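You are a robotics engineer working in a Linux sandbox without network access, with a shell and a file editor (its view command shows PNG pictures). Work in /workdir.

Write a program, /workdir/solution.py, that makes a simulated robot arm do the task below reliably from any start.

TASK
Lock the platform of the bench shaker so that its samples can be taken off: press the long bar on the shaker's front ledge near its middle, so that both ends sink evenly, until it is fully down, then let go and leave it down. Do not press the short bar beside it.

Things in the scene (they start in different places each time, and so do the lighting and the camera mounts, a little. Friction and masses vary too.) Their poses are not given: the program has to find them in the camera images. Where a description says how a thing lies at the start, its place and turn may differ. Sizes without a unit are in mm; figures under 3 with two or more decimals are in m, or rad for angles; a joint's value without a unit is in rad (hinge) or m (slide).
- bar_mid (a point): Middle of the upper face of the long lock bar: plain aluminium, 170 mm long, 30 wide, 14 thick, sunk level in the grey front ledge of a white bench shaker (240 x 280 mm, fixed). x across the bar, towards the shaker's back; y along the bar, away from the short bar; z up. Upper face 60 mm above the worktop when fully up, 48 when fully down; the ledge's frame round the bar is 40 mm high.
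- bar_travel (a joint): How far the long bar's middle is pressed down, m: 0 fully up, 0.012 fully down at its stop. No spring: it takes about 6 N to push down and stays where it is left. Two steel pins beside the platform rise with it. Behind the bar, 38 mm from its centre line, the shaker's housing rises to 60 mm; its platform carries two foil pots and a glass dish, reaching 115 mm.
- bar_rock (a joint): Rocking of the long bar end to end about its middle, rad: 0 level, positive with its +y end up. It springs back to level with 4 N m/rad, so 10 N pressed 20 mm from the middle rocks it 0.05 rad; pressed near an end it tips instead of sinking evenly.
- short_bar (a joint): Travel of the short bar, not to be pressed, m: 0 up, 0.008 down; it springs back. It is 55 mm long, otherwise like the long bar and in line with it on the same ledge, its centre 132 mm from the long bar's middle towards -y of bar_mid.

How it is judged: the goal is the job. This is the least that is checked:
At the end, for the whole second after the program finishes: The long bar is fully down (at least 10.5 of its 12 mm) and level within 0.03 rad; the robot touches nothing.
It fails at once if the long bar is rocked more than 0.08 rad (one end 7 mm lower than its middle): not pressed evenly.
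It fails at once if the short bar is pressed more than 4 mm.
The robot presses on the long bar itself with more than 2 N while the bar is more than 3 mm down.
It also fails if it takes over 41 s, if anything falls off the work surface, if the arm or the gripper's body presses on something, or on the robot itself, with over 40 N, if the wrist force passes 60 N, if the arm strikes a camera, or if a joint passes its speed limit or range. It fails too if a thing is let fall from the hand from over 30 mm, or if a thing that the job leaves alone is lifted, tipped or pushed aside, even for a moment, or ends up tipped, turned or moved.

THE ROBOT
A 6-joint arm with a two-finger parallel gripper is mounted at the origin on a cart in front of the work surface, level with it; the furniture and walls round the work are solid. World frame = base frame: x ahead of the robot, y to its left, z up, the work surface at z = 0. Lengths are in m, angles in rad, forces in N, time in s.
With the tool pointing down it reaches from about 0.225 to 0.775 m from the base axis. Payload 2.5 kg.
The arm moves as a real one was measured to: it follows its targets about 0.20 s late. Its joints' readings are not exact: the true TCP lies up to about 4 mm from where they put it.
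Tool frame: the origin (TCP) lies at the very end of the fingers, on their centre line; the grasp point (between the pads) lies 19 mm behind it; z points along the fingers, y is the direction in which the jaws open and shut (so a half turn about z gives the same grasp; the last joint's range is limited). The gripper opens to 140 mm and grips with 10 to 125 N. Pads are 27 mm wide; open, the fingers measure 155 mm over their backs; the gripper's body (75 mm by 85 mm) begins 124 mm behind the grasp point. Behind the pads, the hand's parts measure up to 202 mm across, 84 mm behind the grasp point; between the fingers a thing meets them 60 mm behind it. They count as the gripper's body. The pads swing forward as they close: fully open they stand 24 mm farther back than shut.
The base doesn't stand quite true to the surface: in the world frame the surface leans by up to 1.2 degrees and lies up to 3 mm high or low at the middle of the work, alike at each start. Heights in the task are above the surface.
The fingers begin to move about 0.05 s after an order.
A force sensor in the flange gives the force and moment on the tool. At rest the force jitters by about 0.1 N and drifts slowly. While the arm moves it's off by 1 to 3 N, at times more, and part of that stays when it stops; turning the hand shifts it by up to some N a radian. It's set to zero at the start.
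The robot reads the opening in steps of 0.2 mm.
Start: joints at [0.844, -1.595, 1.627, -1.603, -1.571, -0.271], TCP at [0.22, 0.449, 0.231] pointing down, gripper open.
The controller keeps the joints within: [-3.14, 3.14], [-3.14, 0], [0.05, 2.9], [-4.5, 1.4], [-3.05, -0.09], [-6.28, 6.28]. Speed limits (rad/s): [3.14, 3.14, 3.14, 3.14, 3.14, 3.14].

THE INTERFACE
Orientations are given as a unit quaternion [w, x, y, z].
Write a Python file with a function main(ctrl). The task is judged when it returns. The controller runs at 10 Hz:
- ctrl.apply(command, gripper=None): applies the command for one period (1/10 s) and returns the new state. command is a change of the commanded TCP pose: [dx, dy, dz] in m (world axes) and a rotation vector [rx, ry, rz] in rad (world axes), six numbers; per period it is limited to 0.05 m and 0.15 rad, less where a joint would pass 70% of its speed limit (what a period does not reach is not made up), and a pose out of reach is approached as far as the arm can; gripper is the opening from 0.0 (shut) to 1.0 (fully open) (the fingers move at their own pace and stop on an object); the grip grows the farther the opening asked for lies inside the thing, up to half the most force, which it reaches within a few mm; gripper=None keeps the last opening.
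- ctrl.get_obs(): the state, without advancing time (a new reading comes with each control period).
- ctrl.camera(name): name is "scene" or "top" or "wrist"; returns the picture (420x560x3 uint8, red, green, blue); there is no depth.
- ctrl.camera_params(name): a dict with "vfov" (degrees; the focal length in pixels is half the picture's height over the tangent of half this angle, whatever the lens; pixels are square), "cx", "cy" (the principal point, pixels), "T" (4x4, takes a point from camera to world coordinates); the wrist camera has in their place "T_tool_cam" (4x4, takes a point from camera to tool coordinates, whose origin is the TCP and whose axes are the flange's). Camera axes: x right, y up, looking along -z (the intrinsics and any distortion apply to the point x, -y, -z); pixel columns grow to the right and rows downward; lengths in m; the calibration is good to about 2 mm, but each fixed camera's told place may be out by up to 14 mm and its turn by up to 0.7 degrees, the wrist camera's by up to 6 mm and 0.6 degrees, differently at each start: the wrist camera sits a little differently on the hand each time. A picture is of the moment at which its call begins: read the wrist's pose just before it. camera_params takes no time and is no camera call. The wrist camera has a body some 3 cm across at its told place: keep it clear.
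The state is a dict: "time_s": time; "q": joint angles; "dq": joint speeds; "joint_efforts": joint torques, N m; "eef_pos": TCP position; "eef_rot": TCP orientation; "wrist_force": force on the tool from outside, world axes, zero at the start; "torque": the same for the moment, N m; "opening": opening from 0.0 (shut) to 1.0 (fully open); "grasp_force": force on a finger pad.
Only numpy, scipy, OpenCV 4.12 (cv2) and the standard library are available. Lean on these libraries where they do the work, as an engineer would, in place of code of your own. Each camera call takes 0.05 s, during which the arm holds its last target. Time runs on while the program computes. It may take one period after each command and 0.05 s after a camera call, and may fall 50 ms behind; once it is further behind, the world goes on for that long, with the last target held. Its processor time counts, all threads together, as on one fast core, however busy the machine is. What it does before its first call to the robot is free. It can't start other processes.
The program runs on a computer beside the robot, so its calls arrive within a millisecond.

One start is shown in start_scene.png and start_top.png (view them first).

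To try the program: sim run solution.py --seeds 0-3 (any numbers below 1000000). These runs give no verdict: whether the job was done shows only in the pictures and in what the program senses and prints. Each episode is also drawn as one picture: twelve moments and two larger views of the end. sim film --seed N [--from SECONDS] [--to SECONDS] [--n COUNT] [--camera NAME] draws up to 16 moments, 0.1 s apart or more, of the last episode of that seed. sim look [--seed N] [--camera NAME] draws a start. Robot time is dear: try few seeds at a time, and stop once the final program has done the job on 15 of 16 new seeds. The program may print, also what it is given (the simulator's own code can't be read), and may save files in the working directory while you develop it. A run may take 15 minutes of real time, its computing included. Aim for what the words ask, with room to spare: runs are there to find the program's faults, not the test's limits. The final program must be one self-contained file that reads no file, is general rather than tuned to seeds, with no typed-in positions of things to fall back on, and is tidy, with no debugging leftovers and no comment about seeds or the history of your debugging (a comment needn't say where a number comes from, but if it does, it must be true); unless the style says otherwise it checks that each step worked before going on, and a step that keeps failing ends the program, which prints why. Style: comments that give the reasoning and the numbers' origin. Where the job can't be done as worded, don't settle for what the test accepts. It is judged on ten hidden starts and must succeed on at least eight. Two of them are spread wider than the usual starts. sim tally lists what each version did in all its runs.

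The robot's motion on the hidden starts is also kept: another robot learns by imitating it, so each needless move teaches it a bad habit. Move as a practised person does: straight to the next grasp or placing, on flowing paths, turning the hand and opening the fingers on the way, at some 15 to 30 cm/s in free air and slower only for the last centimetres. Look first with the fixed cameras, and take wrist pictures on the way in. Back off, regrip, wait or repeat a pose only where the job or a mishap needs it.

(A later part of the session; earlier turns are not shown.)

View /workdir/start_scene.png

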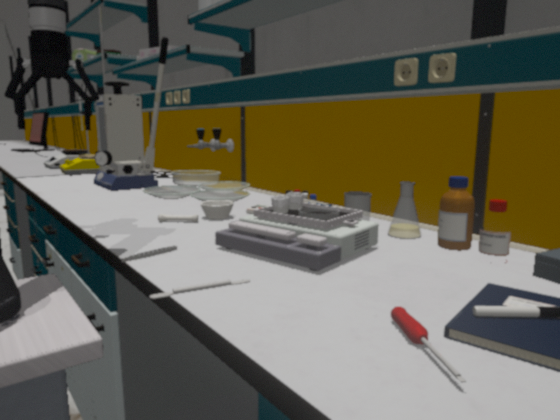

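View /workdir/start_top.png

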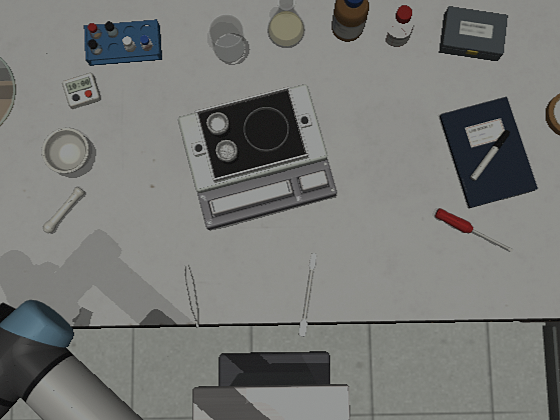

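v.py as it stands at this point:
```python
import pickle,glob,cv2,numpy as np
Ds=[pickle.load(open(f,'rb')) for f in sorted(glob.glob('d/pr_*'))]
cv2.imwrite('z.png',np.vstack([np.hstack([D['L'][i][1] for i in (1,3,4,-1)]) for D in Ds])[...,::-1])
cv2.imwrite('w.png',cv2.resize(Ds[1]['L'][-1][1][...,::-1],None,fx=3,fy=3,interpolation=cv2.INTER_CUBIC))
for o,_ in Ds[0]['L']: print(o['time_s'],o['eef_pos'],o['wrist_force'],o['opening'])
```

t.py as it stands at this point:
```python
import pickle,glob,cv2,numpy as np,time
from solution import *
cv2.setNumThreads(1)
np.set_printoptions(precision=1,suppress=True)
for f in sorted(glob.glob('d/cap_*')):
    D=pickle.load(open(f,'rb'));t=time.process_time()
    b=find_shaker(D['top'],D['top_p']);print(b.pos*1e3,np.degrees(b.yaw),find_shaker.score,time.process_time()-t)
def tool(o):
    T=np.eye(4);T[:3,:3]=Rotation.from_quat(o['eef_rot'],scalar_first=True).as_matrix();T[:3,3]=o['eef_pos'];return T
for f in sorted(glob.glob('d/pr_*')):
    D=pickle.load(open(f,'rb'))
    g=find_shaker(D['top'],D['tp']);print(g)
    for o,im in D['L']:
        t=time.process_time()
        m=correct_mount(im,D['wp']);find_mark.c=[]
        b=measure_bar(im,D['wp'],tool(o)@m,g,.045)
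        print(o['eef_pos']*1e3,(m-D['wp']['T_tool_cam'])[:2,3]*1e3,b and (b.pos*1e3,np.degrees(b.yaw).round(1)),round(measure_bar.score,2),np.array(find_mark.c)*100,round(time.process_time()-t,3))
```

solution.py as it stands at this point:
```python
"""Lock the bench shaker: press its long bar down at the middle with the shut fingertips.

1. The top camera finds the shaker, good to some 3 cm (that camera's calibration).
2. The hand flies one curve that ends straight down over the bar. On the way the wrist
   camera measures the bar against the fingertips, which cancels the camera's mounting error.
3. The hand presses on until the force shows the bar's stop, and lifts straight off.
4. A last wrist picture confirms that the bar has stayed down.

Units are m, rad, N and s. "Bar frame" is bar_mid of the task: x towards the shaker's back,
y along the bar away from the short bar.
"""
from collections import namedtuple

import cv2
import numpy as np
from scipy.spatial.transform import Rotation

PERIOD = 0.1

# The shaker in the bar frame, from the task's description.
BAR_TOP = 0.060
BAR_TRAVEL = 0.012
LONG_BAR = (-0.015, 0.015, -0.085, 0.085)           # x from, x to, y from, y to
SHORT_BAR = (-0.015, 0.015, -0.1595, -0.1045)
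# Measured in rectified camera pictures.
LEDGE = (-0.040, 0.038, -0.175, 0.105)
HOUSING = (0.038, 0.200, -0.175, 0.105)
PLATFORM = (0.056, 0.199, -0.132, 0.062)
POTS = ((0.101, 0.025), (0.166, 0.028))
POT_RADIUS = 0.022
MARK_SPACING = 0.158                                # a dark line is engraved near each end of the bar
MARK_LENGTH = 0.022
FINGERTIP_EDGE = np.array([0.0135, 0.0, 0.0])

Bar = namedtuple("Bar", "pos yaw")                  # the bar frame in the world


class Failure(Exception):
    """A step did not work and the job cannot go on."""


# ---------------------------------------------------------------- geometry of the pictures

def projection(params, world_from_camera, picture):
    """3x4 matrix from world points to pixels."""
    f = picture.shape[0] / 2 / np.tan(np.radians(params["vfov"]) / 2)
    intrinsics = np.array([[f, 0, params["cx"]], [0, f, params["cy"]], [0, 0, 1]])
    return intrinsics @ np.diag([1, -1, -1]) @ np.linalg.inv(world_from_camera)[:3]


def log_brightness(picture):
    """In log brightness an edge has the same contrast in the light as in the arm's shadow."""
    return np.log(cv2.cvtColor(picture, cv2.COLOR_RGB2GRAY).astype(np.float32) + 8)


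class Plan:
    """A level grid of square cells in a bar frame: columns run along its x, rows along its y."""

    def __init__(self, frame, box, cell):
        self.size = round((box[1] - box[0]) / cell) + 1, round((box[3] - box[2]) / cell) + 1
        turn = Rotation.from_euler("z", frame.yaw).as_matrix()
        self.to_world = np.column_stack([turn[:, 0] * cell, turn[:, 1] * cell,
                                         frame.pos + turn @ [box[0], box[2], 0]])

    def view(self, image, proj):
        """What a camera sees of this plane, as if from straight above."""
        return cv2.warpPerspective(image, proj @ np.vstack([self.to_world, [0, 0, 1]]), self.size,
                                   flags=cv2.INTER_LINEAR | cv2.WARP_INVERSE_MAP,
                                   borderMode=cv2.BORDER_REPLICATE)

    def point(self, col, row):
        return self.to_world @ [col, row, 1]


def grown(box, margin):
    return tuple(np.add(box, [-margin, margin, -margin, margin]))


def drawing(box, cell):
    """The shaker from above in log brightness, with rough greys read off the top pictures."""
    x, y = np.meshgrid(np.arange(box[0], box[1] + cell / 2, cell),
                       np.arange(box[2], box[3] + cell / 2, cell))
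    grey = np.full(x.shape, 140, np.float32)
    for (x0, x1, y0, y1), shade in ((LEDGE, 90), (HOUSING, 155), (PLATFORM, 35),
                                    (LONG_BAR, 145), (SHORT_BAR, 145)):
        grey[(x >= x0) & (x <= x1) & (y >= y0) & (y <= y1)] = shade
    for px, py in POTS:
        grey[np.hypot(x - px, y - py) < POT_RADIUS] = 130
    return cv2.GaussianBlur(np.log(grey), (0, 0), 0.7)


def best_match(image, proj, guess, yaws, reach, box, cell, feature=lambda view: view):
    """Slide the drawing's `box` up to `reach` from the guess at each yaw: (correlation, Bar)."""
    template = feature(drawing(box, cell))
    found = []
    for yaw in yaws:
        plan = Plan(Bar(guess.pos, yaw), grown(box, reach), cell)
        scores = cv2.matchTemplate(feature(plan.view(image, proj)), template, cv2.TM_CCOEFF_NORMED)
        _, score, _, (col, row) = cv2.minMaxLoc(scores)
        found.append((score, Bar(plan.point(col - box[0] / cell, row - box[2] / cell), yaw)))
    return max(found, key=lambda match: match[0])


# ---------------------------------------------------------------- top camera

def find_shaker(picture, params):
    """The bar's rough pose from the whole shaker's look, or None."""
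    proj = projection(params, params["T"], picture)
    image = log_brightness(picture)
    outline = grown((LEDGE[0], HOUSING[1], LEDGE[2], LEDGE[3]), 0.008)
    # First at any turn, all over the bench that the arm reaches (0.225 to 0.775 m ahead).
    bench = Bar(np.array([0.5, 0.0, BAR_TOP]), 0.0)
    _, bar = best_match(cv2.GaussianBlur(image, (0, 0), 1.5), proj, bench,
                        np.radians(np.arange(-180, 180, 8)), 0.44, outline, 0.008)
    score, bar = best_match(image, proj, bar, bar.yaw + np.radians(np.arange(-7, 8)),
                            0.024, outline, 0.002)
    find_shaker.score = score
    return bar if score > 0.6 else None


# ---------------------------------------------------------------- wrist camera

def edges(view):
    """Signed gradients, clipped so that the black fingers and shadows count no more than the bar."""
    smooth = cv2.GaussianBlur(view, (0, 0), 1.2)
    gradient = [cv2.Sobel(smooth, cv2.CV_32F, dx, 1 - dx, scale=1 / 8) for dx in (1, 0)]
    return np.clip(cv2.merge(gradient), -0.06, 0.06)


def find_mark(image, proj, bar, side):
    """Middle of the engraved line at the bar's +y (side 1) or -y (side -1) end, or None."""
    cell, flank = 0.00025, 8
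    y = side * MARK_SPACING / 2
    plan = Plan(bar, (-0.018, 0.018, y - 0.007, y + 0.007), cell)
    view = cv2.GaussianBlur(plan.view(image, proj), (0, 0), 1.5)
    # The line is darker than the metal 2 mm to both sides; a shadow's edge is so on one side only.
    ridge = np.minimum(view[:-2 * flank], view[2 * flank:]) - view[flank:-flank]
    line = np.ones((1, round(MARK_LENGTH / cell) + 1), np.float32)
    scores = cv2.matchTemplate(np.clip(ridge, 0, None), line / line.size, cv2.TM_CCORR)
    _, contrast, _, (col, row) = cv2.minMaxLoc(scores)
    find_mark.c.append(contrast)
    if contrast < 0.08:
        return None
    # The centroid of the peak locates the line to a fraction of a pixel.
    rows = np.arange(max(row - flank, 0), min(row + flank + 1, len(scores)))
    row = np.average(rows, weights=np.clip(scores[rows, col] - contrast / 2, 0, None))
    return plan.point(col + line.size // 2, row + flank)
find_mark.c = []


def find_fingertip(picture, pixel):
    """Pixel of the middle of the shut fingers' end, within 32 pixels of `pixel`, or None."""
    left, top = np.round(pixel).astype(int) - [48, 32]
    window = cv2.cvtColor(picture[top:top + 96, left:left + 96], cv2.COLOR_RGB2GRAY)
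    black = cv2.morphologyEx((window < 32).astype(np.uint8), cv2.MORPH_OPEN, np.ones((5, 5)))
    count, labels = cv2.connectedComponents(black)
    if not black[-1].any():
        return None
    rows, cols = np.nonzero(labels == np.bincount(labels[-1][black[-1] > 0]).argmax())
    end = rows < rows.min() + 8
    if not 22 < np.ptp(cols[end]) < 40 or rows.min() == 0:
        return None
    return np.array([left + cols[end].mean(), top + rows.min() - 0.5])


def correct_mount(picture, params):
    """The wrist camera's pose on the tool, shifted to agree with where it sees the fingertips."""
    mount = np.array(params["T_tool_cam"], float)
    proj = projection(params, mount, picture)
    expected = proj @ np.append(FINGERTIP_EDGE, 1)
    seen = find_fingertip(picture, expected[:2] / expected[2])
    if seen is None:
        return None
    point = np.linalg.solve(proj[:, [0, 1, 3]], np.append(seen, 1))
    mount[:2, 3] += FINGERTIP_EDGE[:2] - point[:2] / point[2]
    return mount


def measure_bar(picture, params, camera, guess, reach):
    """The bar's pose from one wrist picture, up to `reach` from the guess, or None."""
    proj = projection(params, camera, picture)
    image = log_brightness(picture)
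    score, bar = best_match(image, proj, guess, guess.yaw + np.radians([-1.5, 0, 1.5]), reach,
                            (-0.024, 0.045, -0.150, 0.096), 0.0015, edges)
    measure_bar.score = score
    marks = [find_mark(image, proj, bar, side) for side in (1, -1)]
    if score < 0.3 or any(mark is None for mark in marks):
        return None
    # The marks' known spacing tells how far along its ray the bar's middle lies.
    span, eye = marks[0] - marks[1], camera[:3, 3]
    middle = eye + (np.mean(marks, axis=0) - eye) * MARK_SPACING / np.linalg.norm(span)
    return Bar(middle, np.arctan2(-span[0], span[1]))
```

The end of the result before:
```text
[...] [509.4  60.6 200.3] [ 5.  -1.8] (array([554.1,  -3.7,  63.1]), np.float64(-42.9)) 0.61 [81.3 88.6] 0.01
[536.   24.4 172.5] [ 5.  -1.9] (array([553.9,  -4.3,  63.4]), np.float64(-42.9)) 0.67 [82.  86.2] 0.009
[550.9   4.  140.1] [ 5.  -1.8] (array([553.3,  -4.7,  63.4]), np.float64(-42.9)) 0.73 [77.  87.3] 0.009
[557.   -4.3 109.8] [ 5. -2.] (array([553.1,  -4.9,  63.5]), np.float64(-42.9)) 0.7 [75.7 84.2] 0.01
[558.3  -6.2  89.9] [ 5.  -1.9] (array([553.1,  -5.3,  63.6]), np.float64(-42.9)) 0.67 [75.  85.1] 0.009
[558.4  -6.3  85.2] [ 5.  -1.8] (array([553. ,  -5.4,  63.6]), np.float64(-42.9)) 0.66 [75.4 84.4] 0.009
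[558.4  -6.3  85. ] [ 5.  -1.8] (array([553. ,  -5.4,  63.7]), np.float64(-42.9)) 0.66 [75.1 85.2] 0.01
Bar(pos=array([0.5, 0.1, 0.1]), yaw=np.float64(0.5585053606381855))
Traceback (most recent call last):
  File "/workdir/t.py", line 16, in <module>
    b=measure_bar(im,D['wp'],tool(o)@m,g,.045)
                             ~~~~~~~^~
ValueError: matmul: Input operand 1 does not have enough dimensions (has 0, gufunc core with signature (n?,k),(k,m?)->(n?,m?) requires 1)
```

```bash
cd /workdir; cat > v.py <<'E'
import pickle,glob,cv2,numpy as np
np.set_printoptions(linewidth=200)
Ds=[pickle.load(open(f,'rb')) for f in sorted(glob.glob('d/pr_*'))]
for D in Ds:
  for i in (0,3,6):
    print(cv2.cvtColor(D['L'][i][1],cv2.COLOR_RGB2GRAY)[230:300:3,276])
E
python3 v.py
```

```text
[146 146 144 147  77   1   4   5  11   9   0   0   1  10   9  11   1  13  10   6   0  11   2  10]
[164 166 165 166  94  15  13  11   7  16  15  15   3  10   7   2  10  16  13   8   6  13  14  13]
[123 125 131 133  80  16  19  17  22  19  20  20  14  12  21  14  20  22  24  23  19  20  16  22]
[159 158 159 170  32  29  36  32  30  32  28  16  22  26  21  23  19  16  13  11  15  13   7  15]
[120 118 116 126  37  40  33  33  39  35  33  31  22  26  28  29  25  20  23  26  17  24  18   3]
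[188 122 125 133  36  30  36  36  26  27  30  23  26  18  30  28  13  10  25  18  19  25  24  24]
[106 108 108  57   5  10   2   5   6   8   6   4  15  13  13   8   1   9   4   2   3  12   1   8]
[116 116 118  64   9   7  15  12  16   3  19   0   1   5  13  12  11   4   7   2   1  12   7   2]
[147 144 145  81  13  14  25  19   8  20  20   9  26  11  22  28  18   9  11  18  17  18  16  16]
```

```bash
cd /workdir; python3 - <<'E'
s=open('solution.py').read()
a=s.index('def find_fingertip'); b=s.index('def correct_mount')
s=s[:a]+'''def find_fingertip(picture, pixel):
    """Pixel of the middle of the shut fingers' end, near the expected `pixel`, or None."""
    # The black silhouette, as wrist pictures show it, is 29 pixels wide at the end and 35 wide
    # 32 pixels down. A mount 6 mm and 0.6 degrees off moves it by 17 pixels; search twice that.
    tip, reach = np.array([26, 8]), 34
    silhouette = np.ones((40, 53), np.float32)
    cv2.fillConvexPoly(silhouette, tip + np.array([[-14, 0], [14, 0], [17, 32], [-17, 32]]), 0)
    left, top = np.round(pixel).astype(int) - tip - reach
    window = picture[top:top + 40 + 2 * reach, left:left + 53 + 2 * reach].mean(axis=2, dtype=np.float32)
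    scores = cv2.matchTemplate(edges(window / 100), edges(silhouette), cv2.TM_CCOEFF_NORMED)
    _, score, _, corner = cv2.minMaxLoc(scores)
    find_fingertip.s = score
    return tip + corner + [left, top - 0.5] if score > 0.6 else None


'''+s[b:]
open('solution.py','w').write(s)
E
sed -i 's/round(time.process_time()-t,3))/round(find_fingertip.s,2))/' t.py; python3 t.py | tail -30
```

```text
Bar(pos=array([ 0.6, -0. ,  0.1]), yaw=np.float64(-0.767944870877505))
[422.6 178.8 230.6] [ 5.  -2.1] None 0.12 [ 0.2 69.1] 0.81
[471.  112.8 219.7] [ 5.  -2.1] (array([554.7,  -2.9,  62.5]), np.float64(-43.3)) 0.61 [84.6 87.5] 0.9
[509.4  60.6 200.3] [ 5.  -2.1] (array([554.3,  -3.5,  63.1]), np.float64(-42.9)) 0.61 [80.7 89.1] 0.89
[536.   24.4 172.5] [ 5.  -2.1] (array([554. ,  -4.2,  63.4]), np.float64(-42.9)) 0.67 [80.9 86.9] 0.89
[550.9   4.  140.1] [ 5.5 -2.1] (array([553.9,  -4.9,  63.4]), np.float64(-42.9)) 0.72 [76.6 86.9] 0.75
[557.   -4.3 109.8] [ 5.  -2.1] (array([553.2,  -4.9,  63.5]), np.float64(-42.9)) 0.7 [75.2 84.7] 0.72
[558.3  -6.2  89.9] [ 5.  -2.1] (array([553.2,  -5.2,  63.6]), np.float64(-42.9)) 0.67 [75.3 84.1] 0.79
[558.4  -6.3  85.2] [ 5.  -2.1] (array([553.1,  -5.2,  63.6]), np.float64(-42.9)) 0.66 [76.  83.9] 0.79
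[558.4  -6.3  85. ] [ 5.  -2.1] (array([553.2,  -5.2,  63.7]), np.float64(-42.9)) 0.65 [75.5 84.6] 0.79
Bar(pos=array([0.5, 0.1, 0.1]), yaw=np.float64(0.5585053606381855))
[368.9 214.1 230.5] [3.9 4. ] None 0.53 [52.4  0. ] 0.66
[404.4 157.  219.6] [3.4 4. ] (array([482.2,  39.2,  62.7]), np.float64(33.1)) 0.56 [54.4 54.2] 0.88
[432.6 111.8 200.2] [4.4 4. ] (array([483. ,  39.8,  63.7]), np.float64(33.1)) 0.71 [58.3 52.8] 0.74
[452.1  80.5 172.4] [3.4 4. ] (array([481.9,  39.1,  64.2]), np.float64(33.1)) 0.66 [61.  53.5] 0.76
[463.1  62.8 140.1] [3.4 4. ] (array([481.9,  39.1,  64.9]), np.float64(33.2)) 0.65 [68.9 52.5] 0.74
[467.5  55.6 109.7] [3.9 4. ] (array([482.3,  39.2,  65. ]), np.float64(33.2)) 0.64 [70.  52.6] 0.75
[468.4  53.9  89.9] [3.4 4. ] (array([481.9,  38.5,  64.3]), np.float64(33.1)) 0.64 [44.4 52.8] 0.74
[468.5  53.8  85.2] [3.9 4. ] (array([482.5,  38.8,  64.4]), np.float64(33.1)) 0.64 [45.  52.3] 0.76
[468.5  53.8  85. ] [3.9 4. ] (array([482.4,  38.8,  64.3]), np.float64(33.1)) 0.64 [45.8 52. ] 0.76
Bar(pos=array([0.5, 0.1, 0.1]), yaw=np.float64(-0.3141592653589793))
[392.8 226.6 230.5] [3.4 4. ] (array([512.2,  72.1,  59.2]), np.float64(-19.4)) 0.36 [74.1 56.7] 0.77
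[434.2 172.4 219.7] [3.4 4. ] (array([514. ,  71.2,  59.7]), np.float64(-17.8)) 0.62 [70.7 71.2] 0.78
[467.  129.5 200.2] [3.4 4. ] (array([513.9,  70.9,  60.5]), np.float64(-17.8)) 0.54 [74.2 68.5] 0.89
[489.8  99.8 172.5] [3.4 4. ] (array([513.6,  70.5,  60.8]), np.float64(-17.8)) 0.64 [78.7 69. ] 0.91
[502.6  83.  140.1] [3.4 4. ] (array([513.5,  70.1,  60.9]), np.float64(-17.7)) 0.68 [77.9 66.7] 0.81
[507.8  76.2 109.8] [3.4 4. ] (array([513.4,  69.8,  60.9]), np.float64(-17.7)) 0.69 [76.  67.3] 0.8
[508.8  74.6  89.9] [3.4 4. ] (array([513.3,  69.6,  61.1]), np.float64(-17.6)) 0.67 [75.1 65.7] 0.85
[508.9  74.5  85.2] [2.8 4. ] (array([512.8,  69.8,  61.1]), np.float64(-17.6)) 0.66 [75.3 65.7] 0.83
[508.9  74.5  85. ] [2.8 4. ] (array([512.7,  69.8,  61.1]), np.float64(-17.7)) 0.65 [75.8 65.4] 0.82
```

```bash
cd /workdir; cat >> solution.py <<'E'


# ---------------------------------------------------------------- motion

CRUISE = 0.28                                       # m/s in free air
SPEED_UP, SLOW_DOWN = 0.6, 0.3                      # m/s^2
TOUCH_SPEED = 0.025
HOVER = 0.014


class Hand:
    """The robot, driven by absolute poses: position and yaw, with the fingers shut and pointing down."""

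    def __init__(self, ctrl):
        self.ctrl = ctrl
        self.state = ctrl.get_obs()
        self.target = self.pos.copy()
        x_axis = self.pose[:3, 0]
        self.yaw = np.arctan2(x_axis[1], x_axis[0])
        self.params = ctrl.camera_params("wrist")
        self.mounts = []

    @property
    def pos(self):
        return np.array(self.state["eef_pos"])

    @property
    def pose(self):
        pose = np.eye(4)
        pose[:3, :3] = Rotation.from_quat(self.state["eef_rot"], scalar_first=True).as_matrix()
        pose[:3, 3] = self.pos
        return pose

    def step(self, target, yaw=None):
        """One period towards the pose. The callers keep well inside the controller's step limits."""
        turn = 0.0 if yaw is None else yaw - self.yaw
        self.state = self.ctrl.apply([*(target - self.target), 0.0, 0.0, turn], gripper=0.0)
        self.target, self.yaw = np.array(target), self.yaw + turn

    def sees(self, bar):
        """Whether both ends of the bar should now be well inside the wrist picture."""
        proj = projection(self.params, self.pose @ self.params["T_tool_cam"], np.empty((420, 560)))
        half = np.array([-np.sin(bar.yaw), np.cos(bar.yaw), 0]) * LONG_BAR[3]
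        ends = proj @ np.vstack([np.column_stack([bar.pos + half, bar.pos - half]), [1, 1]])
        cols, rows = ends[:2] / ends[2]
        return np.all((cols > 40) & (cols < 520) & (rows > 50) & (rows < 270))

    def look(self, guess, reach):
        """Take a wrist picture: the bar's pose, or None."""
        pose, picture = self.pose, self.ctrl.camera("wrist")
        mount = correct_mount(picture, self.params)
        if mount is not None:
            self.mounts.append(mount)
        if not self.mounts:
            return None
        return measure_bar(picture, self.params, pose @ np.median(self.mounts, axis=0), guess, reach)


def wrapped(angle):
    return (angle + np.pi) % (2 * np.pi) - np.pi


def ease(t):
    t = np.clip(t, 0, 1)
    return t * t * (3 - 2 * t)


def curve(start, bar_pos, u):
    """Bezier curve that leaves the start level and arrives straight down, HOVER above the bar."""
    above = np.append(bar_pos[:2], start[2] + 0.02)
    points = [start, np.append((start + above)[:2] / 2, start[2]), above, bar_pos + [0, 0, HOVER]]
    return np.stack([(1 - u) ** 3, 3 * u * (1 - u) ** 2, 3 * u * u * (1 - u), u ** 3], axis=-1) @ points


def approach(hand, bar):
    """Fly to just above the bar, refining its pose on the way; returns the refined Bar."""
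    start, start_yaw = hand.target, hand.yaw
    u = np.linspace(0, 1, 200)
    arc = np.append(0, np.cumsum(np.linalg.norm(np.diff(curve(start, bar.pos, u), axis=0), axis=1)))
    length = arc[-1]
    aim = eased = np.append(bar.pos, start_yaw + wrapped(bar.yaw - start_yaw))
    done = speed = 0.0
    measured = confirmed = False
    looks, look_within = 0, 0.22
    while True:
        left = length - done - (0 if measured else 0.06)
        end_speed = TOUCH_SPEED if confirmed else 0.0
        speed = min(CRUISE, speed + SPEED_UP * PERIOD, np.sqrt(end_speed ** 2 + 2 * SLOW_DOWN * max(left, 0)))
        done += np.clip(left, 0, speed * PERIOD)
        eased = eased + 0.5 * (np.append(bar.pos, start_yaw + wrapped(bar.yaw - start_yaw)) - eased)
        aim = aim + 0.5 * (eased - aim)
        hand.step(curve(start, aim[:3], np.interp(done, arc, u)),
                  start_yaw + (aim[3] - start_yaw) * ease(done / (length - 0.12)))
        if confirmed:
            if done > length - 1e-6:
                return bar
            continue
        distance = np.linalg.norm(hand.pos - bar.pos)
        if left < 1e-6 or (distance < look_within and hand.sees(bar)):
            looks += 1
            if looks > 10:
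                raise Failure("the wrist camera gets no steady sight of the long bar")
            seen = hand.look(bar, 0.045)
            if seen is not None:
                confirmed = measured and np.linalg.norm(seen.pos - bar.pos) < 0.005
                bar, measured, look_within = seen, True, distance - 0.05
E
cat solution.py > probe2.py; cat >> probe2.py <<'E'
def main(ctrl):
    np.set_printoptions(precision=1,suppress=True)
    h=Hand(ctrl); b=find_shaker(ctrl.camera('top'),ctrl.camera_params('top'))
    b=approach(h,b); print(h.state['time_s'],b.pos*1e3,h.pos*1e3)
    p=h.target+[0,0,.02];y=h.yaw
    for i in range(5):h.step(p)
    print('0',h.look(b,.02).pos*1e3)
    for i in range(40):h.step(p,y+np.pi*ease((i+1)/34))
    print('180',h.look(b,.02))
    for i in range(40):h.step(p,y+np.pi*(1-ease((i+1)/34)))
    for i in range(10):h.step(h.target-[0,0,.0025])
    f0=h.state['wrist_force'].copy();t0=h.state['torque'].copy()
    for i in range(60):
        h.step(h.target-[0,0,.001]);f=h.state['wrist_force']-f0
        print('%.1f %.2f'%(1e3*(h.target[2]-b.pos[2]),1e3*(h.pos[2]-b.pos[2])),f,(h.state['torque']-t0)*100,h.state['opening'])
        if f[2]>13:break
    for i in range(4):
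        h.step(h.target);print('%.2f'%(1e3*(h.pos[2]-b.pos[2])),h.state['wrist_force']-f0)
    for i in range(8):h.step(h.target+[0,0,.008])
    s=h.look(Bar(b.pos-[0,0,.012],b.yaw),.02);print(s and (s.pos-b.pos)*1e3)
E
sed -i "s/print('180',h.look(b,.02))/s=h.look(b,.02);print('180',s and s.pos*1e3,np.degrees(b.yaw))/" probe2.py; sim run probe2.py --seeds 2-3
```

```text
seed 2: ran (17.25 s, 0.05 s of it while the program computed)
  peaks (forces smoothed over 0.04 s; joint_speed as a share of its limit): {'wrist_N': 52.5, 'joint_speed': 0.44}
  printed:
    3.1 [520.2 -63.2  60.7] [520.4 -61.7  88.4]
    0 [519.9 -62.6  61.1]
    180 [520.2 -62.8  61.1] -31.08971814314775
    8.1 11.31 [ 0.1  0.9 -0.6] [ 0.6 -1.1 -0.1] 0.0
    7.1 9.47 [-0.2  0.7 -0.6] [ 0.3 -1.6 -0.7] 0.0
    6.1 8.14 [ 0.2  0.4 -0.6] [ 0.5 -1.5 -0.5] 0.0
    5.1 7.01 [ 0.1  0.7 -0.3] [ 1.  -1.6  0.4] 0.0
    4.1 5.96 [-0.1  0.6 -0.6] [ 0.7 -1.1  0.6] 0.0
    3.1 4.94 [-0.3  0.8 -0.3] [ 1.1 -1.2 -0.8] 0.0
    2.1 3.92 [-0.   0.3 -0.2] [ 0.8 -0.2  0.3] 0.0
    1.1 2.92 [-0.   0.5 -0.4] [ 0.9 -1.  -1.1] 0.0
    0.1 2.04 [-2.7  1.3  6. ] [33.4 91.2 -0.6] 0.0
    -0.9 1.24 [-2.6  1.3  5.7] [33.1 99.7  0.9] 0.0
    -1.9 0.26 [-2.7  1.3  5.7] [ 33.6 102.8  -0.2] 0.0
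    -2.9 -0.76 [-2.4  1.5  5.8] [ 33.6 106.4   0.1] 0.0
    -3.9 -1.76 [-2.9  1.2  5.6] [ 33.7 107.8   0.4] 0.0
    -4.9 -2.82 [-2.7  1.4  5.9] [ 34.1 111.5  -0.3] 0.0
    -5.9 -3.78 [-3.   1.4  5.9] [ 34.  114.3  -0.4] 0.0
    -6.9 -4.82 [-2.9  1.8  6. ] [ 34.  117.4  -0.8] 0.0
    -7.9 -5.80 [-3.1  1.4  5.8] [ 33.1 119.6  -0.1] 0.0
    -8.9 -6.81 [-3.3  1.2  5.8] [ 33.9 121.9   0.4] 0.0
    -9.9 -7.82 [-3.3  1.7  6. ] [ 34.1 124.7   0.2] 0.0
    -10.9 -8.29 [-10.8   4.2  25.4] [130.2 403.4  -0.2] 0.0
    -8.53 [-16.8   6.1  38.6]
    -8.65 [-19.3   7.   44.5]
    -8.70 [-20.3   7.5  46.5]
    -8.73 [-21.    7.5  47.3]
    None
seed 3: stopped at 3.75 s: the program stopped with an error, or used up its computing time (3.75 s, 0.05 s of it while the program computed)
  peaks (forces smoothed over 0.04 s; joint_speed as a share of its limit): {'wrist_N': 1.85, 'joint_speed': 0.21}
  printed:
    Traceback (most recent call last):
      File "/workdir/probe2.py", line 305, in main
        print('0',h.look(b,.02).pos*1e3)
                  ^^^^^^^^^^^^^^^^^
    AttributeError: 'NoneType' object has no attribute 'pos'
    3.2 [567.1 -63.   64.4] [566.2 -62.4  92.9]
seed 2 drawn, picture: /workdir/pics/film_17_2.png
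seed 3 drawn, picture: /workdir/pics/film_17_3.png
2 run
```

```bash
cd /workdir; cat >> solution.py <<'E'


CREEP_SPEED = 0.004


def press(hand, bar):
    """Press straight down until the bar meets its stop; returns how far it sank."""
    zero = hand.state["wrist_force"][2]
    touched, sliding = None, []
    while True:
        speed = TOUCH_SPEED
        if touched is not None:
            ahead = hand.target[2] - (touched - 0.009)
            speed = np.clip(0.6 * ahead / PERIOD, CREEP_SPEED, TOUCH_SPEED)
        before = hand.pos[2]
        hand.step(hand.target - [0, 0, speed * PERIOD])
        force, z = hand.state["wrist_force"][2] - zero, hand.pos[2]
        if touched is None and force > 3:
            touched = (before + z) / 2
        if touched is not None:
            if force > (np.median(sliding) + 4 if len(sliding) > 2 else 14):
                return touched - z
            sliding.append(force)
        if z < bar.pos[2] - 0.025:
            raise Failure("no stop")


def lift(hand, height):
    start = hand.target
    for t in np.linspace(0, 1, 8)[1:]:
        hand.step(start + [0, 0, height * ease(t)])


def main(ctrl):
    hand = Hand(ctrl)
    bar = find_shaker(ctrl.camera("top"), ctrl.camera_params("top"))
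    bar = approach(hand, bar)
    print(bar.pos)
    print(press(hand, bar))
    lift(hand, 0.07)
    s = hand.look(Bar(bar.pos - [0, 0, BAR_TRAVEL], bar.yaw), 0.02)
    print(s and s.pos - bar.pos)
E
cat > wrap.py <<'E'

_main=main
def main(ctrl):
    import pickle,time
    class C:
        S=[];I=[]
        def apply(s,c,gripper=None):
            o=ctrl.apply(c,gripper=gripper);s.S.append((np.array(c),o));return o
        def get_obs(s): return ctrl.get_obs()
        def camera_params(s,n): return ctrl.camera_params(n)
        def camera(s,n):
            o=ctrl.get_obs();im=ctrl.camera(n);s.I.append((n,o,im,ctrl.camera_params(n)));return im
    c=C();o0=ctrl.get_obs()
    try:_main(c)
    finally: pickle.dump(dict(S=c.S,I=c.I,o0=o0),open('d/run_%d.pkl'%time.time_ns(),'wb'))
E
cat > show.py <<'E'
import pickle,glob,cv2,numpy as np,sys
np.set_printoptions(precision=1,suppress=True)
fs=sorted(glob.glob('d/run_*'))[-int(sys.argv[1]):];rows=[]
for f in fs:
    D=pickle.load(open(f,'rb'));p=D['o0']['eef_pos'].copy();print(f,[(n,round(o['time_s'],2)) for n,o,_,_ in D['I']])
    for c,o in D['S']:
        p+=c[:3]
        if len(sys.argv)>2 and o['time_s']>float(sys.argv[2]):print('%.2f'%o['time_s'],c[:3]*1e4,'%.2f %.2f %.2f'%(c[5]*10,p[2]*1e3,o['eef_pos'][2]*1e3),o['wrist_force'])
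    ims=[i[2] for i in D['I']];ims=(ims[:3]+[ims[-1]]*4)[:4];rows.append(np.hstack(ims))
cv2.imwrite('z.png',np.vstack(rows)[...,::-1])
E
cat solution.py wrap.py > dev.py; sim run dev.py --seeds 2-3; python3 show.py 2 0
```

View /workdir/z.png

```text
seed 2: ran (6.8 s)
  peaks (forces smoothed over 0.04 s; joint_speed as a share of its limit): {'wrist_N': 15.32, 'joint_speed': 0.22}
  printed:
    [ 0.5202308  -0.06322285  0.06072982]
    0.010599177579357646
    None
seed 3: ran (7.4 s)
  peaks (forces smoothed over 0.04 s; joint_speed as a share of its limit): {'wrist_N': 13.76, 'joint_speed': 0.21}
  printed:
    [ 0.56690999 -0.06289218  0.0643869 ]
    0.012185086125031497
    None
seed 2 drawn, picture: /workdir/pics/film_19_2.png
seed 3 drawn, picture: /workdir/pics/film_19_3.png
2 run
d/run_1799221354266072304.pkl [('top', 0.0), ('wrist', 2.25), ('wrist', 2.5), ('wrist', 6.05)]
0.15 [ 33.  -50.1   0. ] -0.00 231.20 231.20 [-0.3  0.4 -0.4]
0.25 [  65.9 -100.3    0.2] -0.04 231.21 231.20 [-0.9  1.  -0.6]
0.35 [  98.9 -150.4    0.5] -0.12 231.27 231.18 [-0.7  0.7 -0.9]
0.45 [ 131.8 -200.6    1.1] -0.28 231.38 231.27 [-1.   0.6 -0.6]
0.55 [ 153.8 -234.     1.6] -0.48 231.54 231.40 [-0.2  0.9  0.3]
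0.65 [ 153.8 -234.     1.6] -0.63 231.70 231.59 [-0.1  0.4 -0.1]
0.75 [ 153.8 -234.     1.2] -0.76 231.82 231.75 [-0.2  0.2 -0. ]
0.85 [ 153.8 -234.     0.5] -0.86 231.87 231.86 [ 0.   1.4 -0.8]
0.95 [ 153.8 -234.    -0.6] -0.95 231.81 231.93 [ 0.3 -0.1 -0.4]
1.05 [ 153.8 -234.    -2.2] -1.02 231.59 231.92 [ 0.1  0.2 -1.4]
1.15 [ 153.8 -234.    -4.3] -1.06 231.16 231.76 [-0.2 -0.3 -0.5]
1.25 [ 153.7 -233.9   -6.9] -1.09 230.47 231.50 [-0.  -0.9  0.1]
1.35 [ 153.7 -233.8  -10.1] -1.09 229.46 230.96 [ 0.1 -1.3  0.8]
1.45 [ 153.6 -233.7  -14.2] -1.08 228.04 230.16 [ 1.3 -1.4  0.1]
1.55 [ 153.4 -233.4  -19.1] -1.04 226.13 229.10 [ 0.7 -2.3 -0.4]
1.65 [ 153.2 -233.   -25.2] -0.99 223.61 227.57 [-0.4 -1.4  0.2]
1.75 [ 152.7 -232.4  -32.7] -0.91 220.34 225.53 [ 0.8 -2.2  0.6]
1.85 [ 152.  -231.3  -42. ] -0.82 216.14 222.86 [ 0.1 -2.8  0.2]
1.95 [ 150.9 -229.6  -53.8] -0.70 210.76 219.39 [ 0.7 -3.4  0.1]
2.05 [ 149.1 -226.8  -68.8] -0.56 203.88 214.94 [-0.7 -2.  -0. ]
2.15 [ 145.9 -222.   -88.3] -0.41 195.05 209.20 [-0.4 -2.1  0.5]
2.25 [ 127.2 -193.5 -101.6] -0.22 184.89 201.92 [ 0.6 -2.4  0.2]
2.40 [ 135.4 -165.5 -139. ] -0.07 170.99 189.71 [-0.2 -2.8  1.3]
2.50 [ 112.  -127.3 -163.3] -0.01 154.65 180.18 [-0.2 -3.1  0.4]
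2.65 [  78.9  -90.1 -174.2] -0.00 137.23 162.15 [ 0.6 -2.4 -0.7]
2.75 [  48.8  -55.1 -170. ] -0.00 120.23 149.29 [ 0.4 -2.7  0.2]
2.85 [  26.1  -28.2 -152.1] -0.00 105.03 133.99 [ 0.9 -2.9  0. ]
2.95 [  11.6  -11.1 -125.3] -0.00 92.50 118.50 [-0.  -2.8 -0.7]
3.05 [  3.8  -2.1 -93.7] -0.00 83.13 104.40 [-0.  -3.  -0.3]
3.15 [  0.5   1.3 -48.3] 0.00 78.30 92.87 [-0.  -2.5 -0.6]
3.25 [  0.   0. -25.] 0.00 75.80 84.70 [ 0.3 -2.8 -0.9]
3.35 [  0.   0. -25.] 0.00 73.30 79.53 [-0.  -2.6 -0.5]
3.45 [  0.   0. -25.] 0.00 70.80 76.05 [-0.2 -2.7 -0.1]
3.55 [  0.   0. -25.] 0.00 68.30 73.18 [-0.2 -2.3  0.3]
3.65 [  0.   0. -25.] 0.00 65.80 70.54 [ 0.  -2.9 -0. ]
3.75 [  0.   0. -25.] 0.00 63.30 68.01 [-0.1 -2.1 -0.1]
3.85 [  0.   0. -25.] 0.00 60.80 65.46 [-0.2 -2.7 -0.1]
3.95 [  0.   0. -25.] 0.00 58.30 63.04 [-2.4 -1.5  7. ]
4.05 [  0.    0.  -18.3] 0.00 56.47 60.84 [-3.3 -1.7  7.1]
4.15 [ 0.   0.  -7.3] 0.00 55.74 58.68 [-2.8 -1.9  6.5]
4.25 [ 0.  0. -4.] 0.00 55.34 57.22 [-3.  -1.5  6.4]
4.35 [ 0.  0. -4.] 0.00 54.94 56.29 [-3.4 -1.9  6. ]
4.45 [ 0.  0. -4.] 0.00 54.54 55.69 [-3.3 -1.9  6.4]
4.55 [ 0.  0. -4.] 0.00 54.14 55.20 [-3.3 -1.8  6.3]
4.65 [ 0.  0. -4.] 0.00 53.74 54.84 [-3.3 -1.7  6.3]
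4.75 [ 0.  0. -4.] 0.00 53.34 54.38 [-3.2 -1.8  6.3]
4.85 [ 0.  0. -4.] 0.00 52.94 54.01 [-3.6 -1.5  6.1]
4.95 [ 0.  0. -4.] 0.00 52.54 53.57 [-3.8 -1.6  6.3]
5.05 [ 0.  0. -4.] 0.00 52.14 53.17 [-3.3 -1.7  5.9]
5.15 [ 0.  0. -4.] 0.00 51.74 52.75 [-3.3 -1.7  5.9]
5.25 [ 0.  0. -4.] 0.00 51.34 52.39 [-3.4 -1.6  6. ]
5.35 [ 0.  0. -4.] 0.00 50.94 52.06 [-4.9 -0.8 10.6]
5.45 [ 0.   0.  38.8] 0.00 54.81 52.11 [-4.6 -1.1  9.1]
5.55 [  0.   0. 100.] 0.00 64.81 53.44 [ 0.5 -2.7 -1.3]
5.65 [  0.    0.  136.7] 0.00 78.49 59.12 [ 0.5 -2.4 -0.8]
5.75 [  0.   0. 149.] 0.00 93.39 69.07 [ 0.4 -2.3 -0.6]
5.85 [  0.    0.  136.7] 0.00 107.06 81.78 [-0.1 -2.5 -0.8]
5.95 [  0.   0. 100.] 0.00 117.06 95.12 [ 0.5 -2.6 -0.2]
6.05 [ 0.   0.  38.8] 0.00 120.94 106.84 [-0.1 -2.8  0.6]
d/run_1799221354380270516.pkl [('top', 0.0), ('wrist', 2.15), ('wrist', 2.5), ('wrist', 5.45)]
0.15 [ 31.3 -51.2   0. ] -0.01 231.18 231.18 [-0.3  0.5 -0.3]
0.25 [  62.5 -102.4    0.2] -0.05 231.20 231.18 [-0.1  0.2 -0.1]
0.35 [  93.8 -153.6    0.6] -0.15 231.26 231.17 [-0.8  0.5 -0.3]
0.45 [ 125.1 -204.8    1.2] -0.34 231.39 231.25 [-0.4  0.7 -0.6]
0.55 [ 145.9 -239.     1.7] -0.59 231.56 231.43 [-0.4  1.1  0.3]
0.65 [ 145.9 -238.9    1.6] -0.76 231.72 231.64 [-1.   0.9  0.1]
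0.75 [ 145.9 -239.     1.1] -0.91 231.83 231.80 [ 0.1 -0.4 -0.3]
0.85 [ 145.9 -239.     0.2] -1.03 231.85 231.93 [-0.3 -0.3  0.1]
0.95 [ 145.9 -239.    -1.3] -1.13 231.73 231.98 [-0.6 -0.2  0.3]
1.05 [ 145.9 -238.9   -3.2] -1.20 231.40 231.89 [-0.4 -1.   0.2]
1.15 [ 145.9 -238.9   -5.8] -1.25 230.82 231.68 [-1.1 -1.3  1.1]
1.25 [ 145.9 -238.8   -9.1] -1.26 229.91 231.34 [-1.2 -1.2 -0.4]
1.35 [ 145.8 -238.7  -13.2] -1.25 228.58 230.59 [-2.1 -1.2 -0.9]
1.45 [ 145.6 -238.4  -18.4] -1.22 226.75 229.55 [-1.6 -0.9 -0.9]
1.55 [ 145.4 -238.   -24.8] -1.16 224.27 228.07 [-1.6 -0.7 -0.5]
1.65 [ 144.9 -237.3  -32.7] -1.07 221.00 226.13 [-2.3 -1.   0. ]
1.75 [ 144.2 -236.1  -42.7] -0.96 216.73 223.50 [-2.3 -1.8 -0.2]
1.85 [ 143.  -234.2  -55.4] -0.82 211.19 219.95 [-2.4 -0.9 -0.3]
1.95 [ 141.  -230.9  -71.7] -0.65 204.02 215.43 [-3.9 -0.9  0.1]
2.05 [ 137.2 -224.7  -92.7] -0.46 194.75 209.48 [-2.6 -1.5  0.4]
2.15 [ 116.7 -191.  -105.2] -0.23 184.23 201.84 [-3.1 -1.5 -0. ]
2.30 [  98.8 -209.9 -150.7] -0.06 169.16 189.15 [-2.6 -0.7  0.6]
2.40 [  71.5 -168.4 -173.8] -0.01 151.78 178.93 [-3.6 -0.5  1. ]
2.50 [  46.7 -116.9 -181.2] -0.01 133.66 164.77 [-3.  -1.3  0.4]
2.65 [  27.   -71.6 -175.9] 0.00 116.07 142.63 [-3.  -0.9 -0. ]
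2.75 [  12.7  -37.8 -155. ] 0.00 100.56 128.76 [-2.9 -0.5 -0.2]
2.85 [   4.1  -16.8 -125.9] 0.00 87.97 113.75 [-3.4 -0.9 -0.2]
2.95 [ -0.1  -5.6 -92.3] 0.00 78.75 99.89 [-3.2 -1.6  0.1]
3.05 [ -1.3  -1.  -39.6] 0.00 74.78 88.46 [-3.1 -1.6 -0.1]
3.15 [  0.   0. -25.] 0.00 72.28 80.71 [-2.5 -1.1  0.1]
3.25 [  0.   0. -25.] 0.00 69.78 75.84 [-3.1 -1.3  0.2]
3.35 [  0.   0. -25.] 0.00 67.28 72.47 [-2.6 -1.3  0.4]
3.45 [  0.   0. -25.] 0.00 64.78 69.62 [-3.3 -0.9  0.2]
3.55 [  0.   0. -25.] 0.00 62.28 67.04 [-2.9 -1.1  0.4]
3.65 [  0.   0. -25.] 0.00 59.78 64.50 [-3.1 -1.3  0.2]
3.75 [  0.   0. -25.] 0.00 57.28 62.08 [-6.3  0.   7.6]
3.85 [  0.   0. -18.] 0.00 55.49 59.79 [-6.3  0.1  7.7]
3.95 [ 0.   0.  -7.2] 0.00 54.77 57.68 [-6.   0.   7.2]
4.05 [ 0.  0. -4.] 0.00 54.37 56.19 [-5.7 -0.5  6.6]
4.15 [ 0.  0. -4.] 0.00 53.97 55.31 [-6.1 -0.2  6.6]
4.25 [ 0.  0. -4.] 0.00 53.57 54.69 [-6.2 -0.2  6.5]
4.35 [ 0.  0. -4.] 0.00 53.17 54.21 [-6.  -0.2  6.6]
4.45 [ 0.  0. -4.] 0.00 52.77 53.80 [-5.9  0.   6.8]
4.55 [ 0.  0. -4.] 0.00 52.37 53.39 [-5.8 -0.   6.7]
4.65 [ 0.  0. -4.] 0.00 51.97 52.99 [-5.8 -0.2  6.6]
4.75 [ 0.  0. -4.] 0.00 51.57 52.69 [-8.5  0.8 12.6]
4.85 [ 0.   0.  38.8] 0.00 55.44 52.70 [-7.7  0.5 10.6]
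4.95 [  0.   0. 100.] 0.00 65.44 54.05 [-3.1 -0.9 -0.7]
5.05 [  0.    0.  136.7] 0.00 79.12 59.77 [-3.6 -1.  -0.9]
5.15 [  0.   0. 149.] 0.00 94.01 69.70 [-3.4 -1.4 -0.8]
5.25 [  0.    0.  136.7] 0.00 107.69 82.39 [-2.8 -0.7 -0.3]
5.35 [  0.   0. 100.] 0.00 117.69 95.75 [-3.3 -0.8 -0.1]
5.45 [ 0.   0.  38.8] 0.00 121.57 107.45 [-3.1 -1.3  0.1]
```

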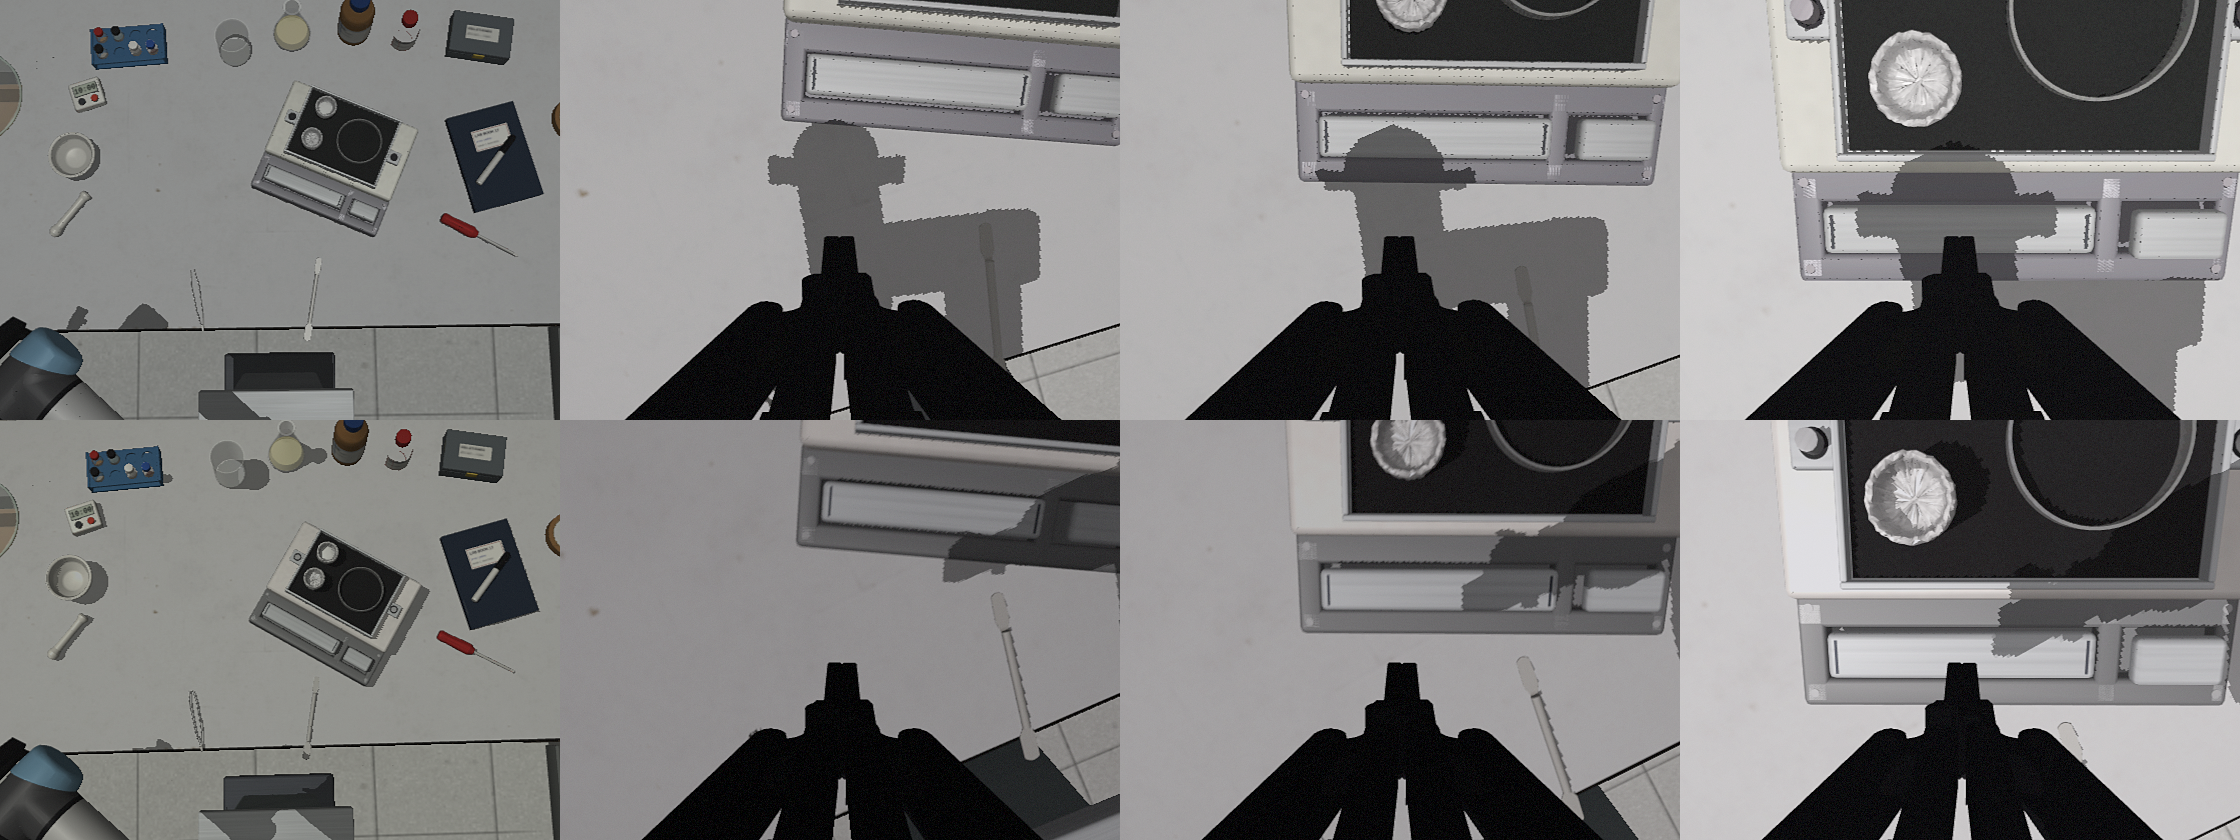

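```bash
cd /workdir; cat > t2.py <<'E'
import pickle,glob,cv2,numpy as np,time,sys
from solution import *
np.set_printoptions(precision=1,suppress=True)
def tool(o):
    T=np.eye(4);T[:3,:3]=Rotation.from_quat(o['eef_rot'],scalar_first=True).as_matrix();T[:3,3]=o['eef_pos'];return T
for f in sorted(glob.glob('d/run_*')):
    D=pickle.load(open(f,'rb'));I=D['I']
    g=find_shaker(I[0][2],I[0][3])
    for k,(n,o,im,p) in enumerate(I[1:]):
        last=k==len(I)-2
        if last:g=Bar(g.pos-[0,0,.012],g.yaw)
        m=correct_mount(im,p);find_mark.c=[]
        for r in (.02,.045):
          b=measure_bar(im,p,tool(o)@m,g,r)
          print(r,b and (b.pos*1e3,np.degrees(b.yaw).round(1)),round(measure_bar.score,2),np.array(find_mark.c)*100,round(find_fingertip.s,2))
        g=b or g
E
python3 t2.py
```

```text
0.02 (array([567.4, -62.1,  64. ]), np.float64(-23.3)) 0.5 [74.1 79.9] 0.91
0.045 (array([567.4, -62. ,  64.3]), np.float64(-23.3)) 0.49 [74.1 79.9 74.4 79.9] 0.91
0.02 (array([567.4, -62.5,  64.7]), np.float64(-23.2)) 0.45 [72.  72.4] 0.91
0.045 (array([566.9, -62.9,  64.4]), np.float64(-23.2)) 0.45 [72.  72.4 29.2 51.5] 0.91
0.02 None 0.5 [ 0.6 35.6] 0.85
0.045 None 0.51 [ 0.6 35.6  0.7 35.6] 0.85
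0.02 (array([520.2, -63.3,  61.5]), np.float64(-31.2)) 0.56 [50.5 66.8] 0.9
0.045 (array([520.2, -63.3,  61.5]), np.float64(-31.2)) 0.57 [50.5 66.8 50.5 66.8] 0.9
0.02 (array([520.2, -63.2,  60.7]), np.float64(-31.1)) 0.59 [59.7 74. ] 0.89
0.045 (array([520.2, -63.2,  60.7]), np.float64(-31.1)) 0.59 [59.7 74.  59.7 74. ] 0.89
0.02 None 0.5 [ 0.3 58.3] 0.79
0.045 None 0.45 [ 0.3 58.3  0.3 58.3] 0.79
```

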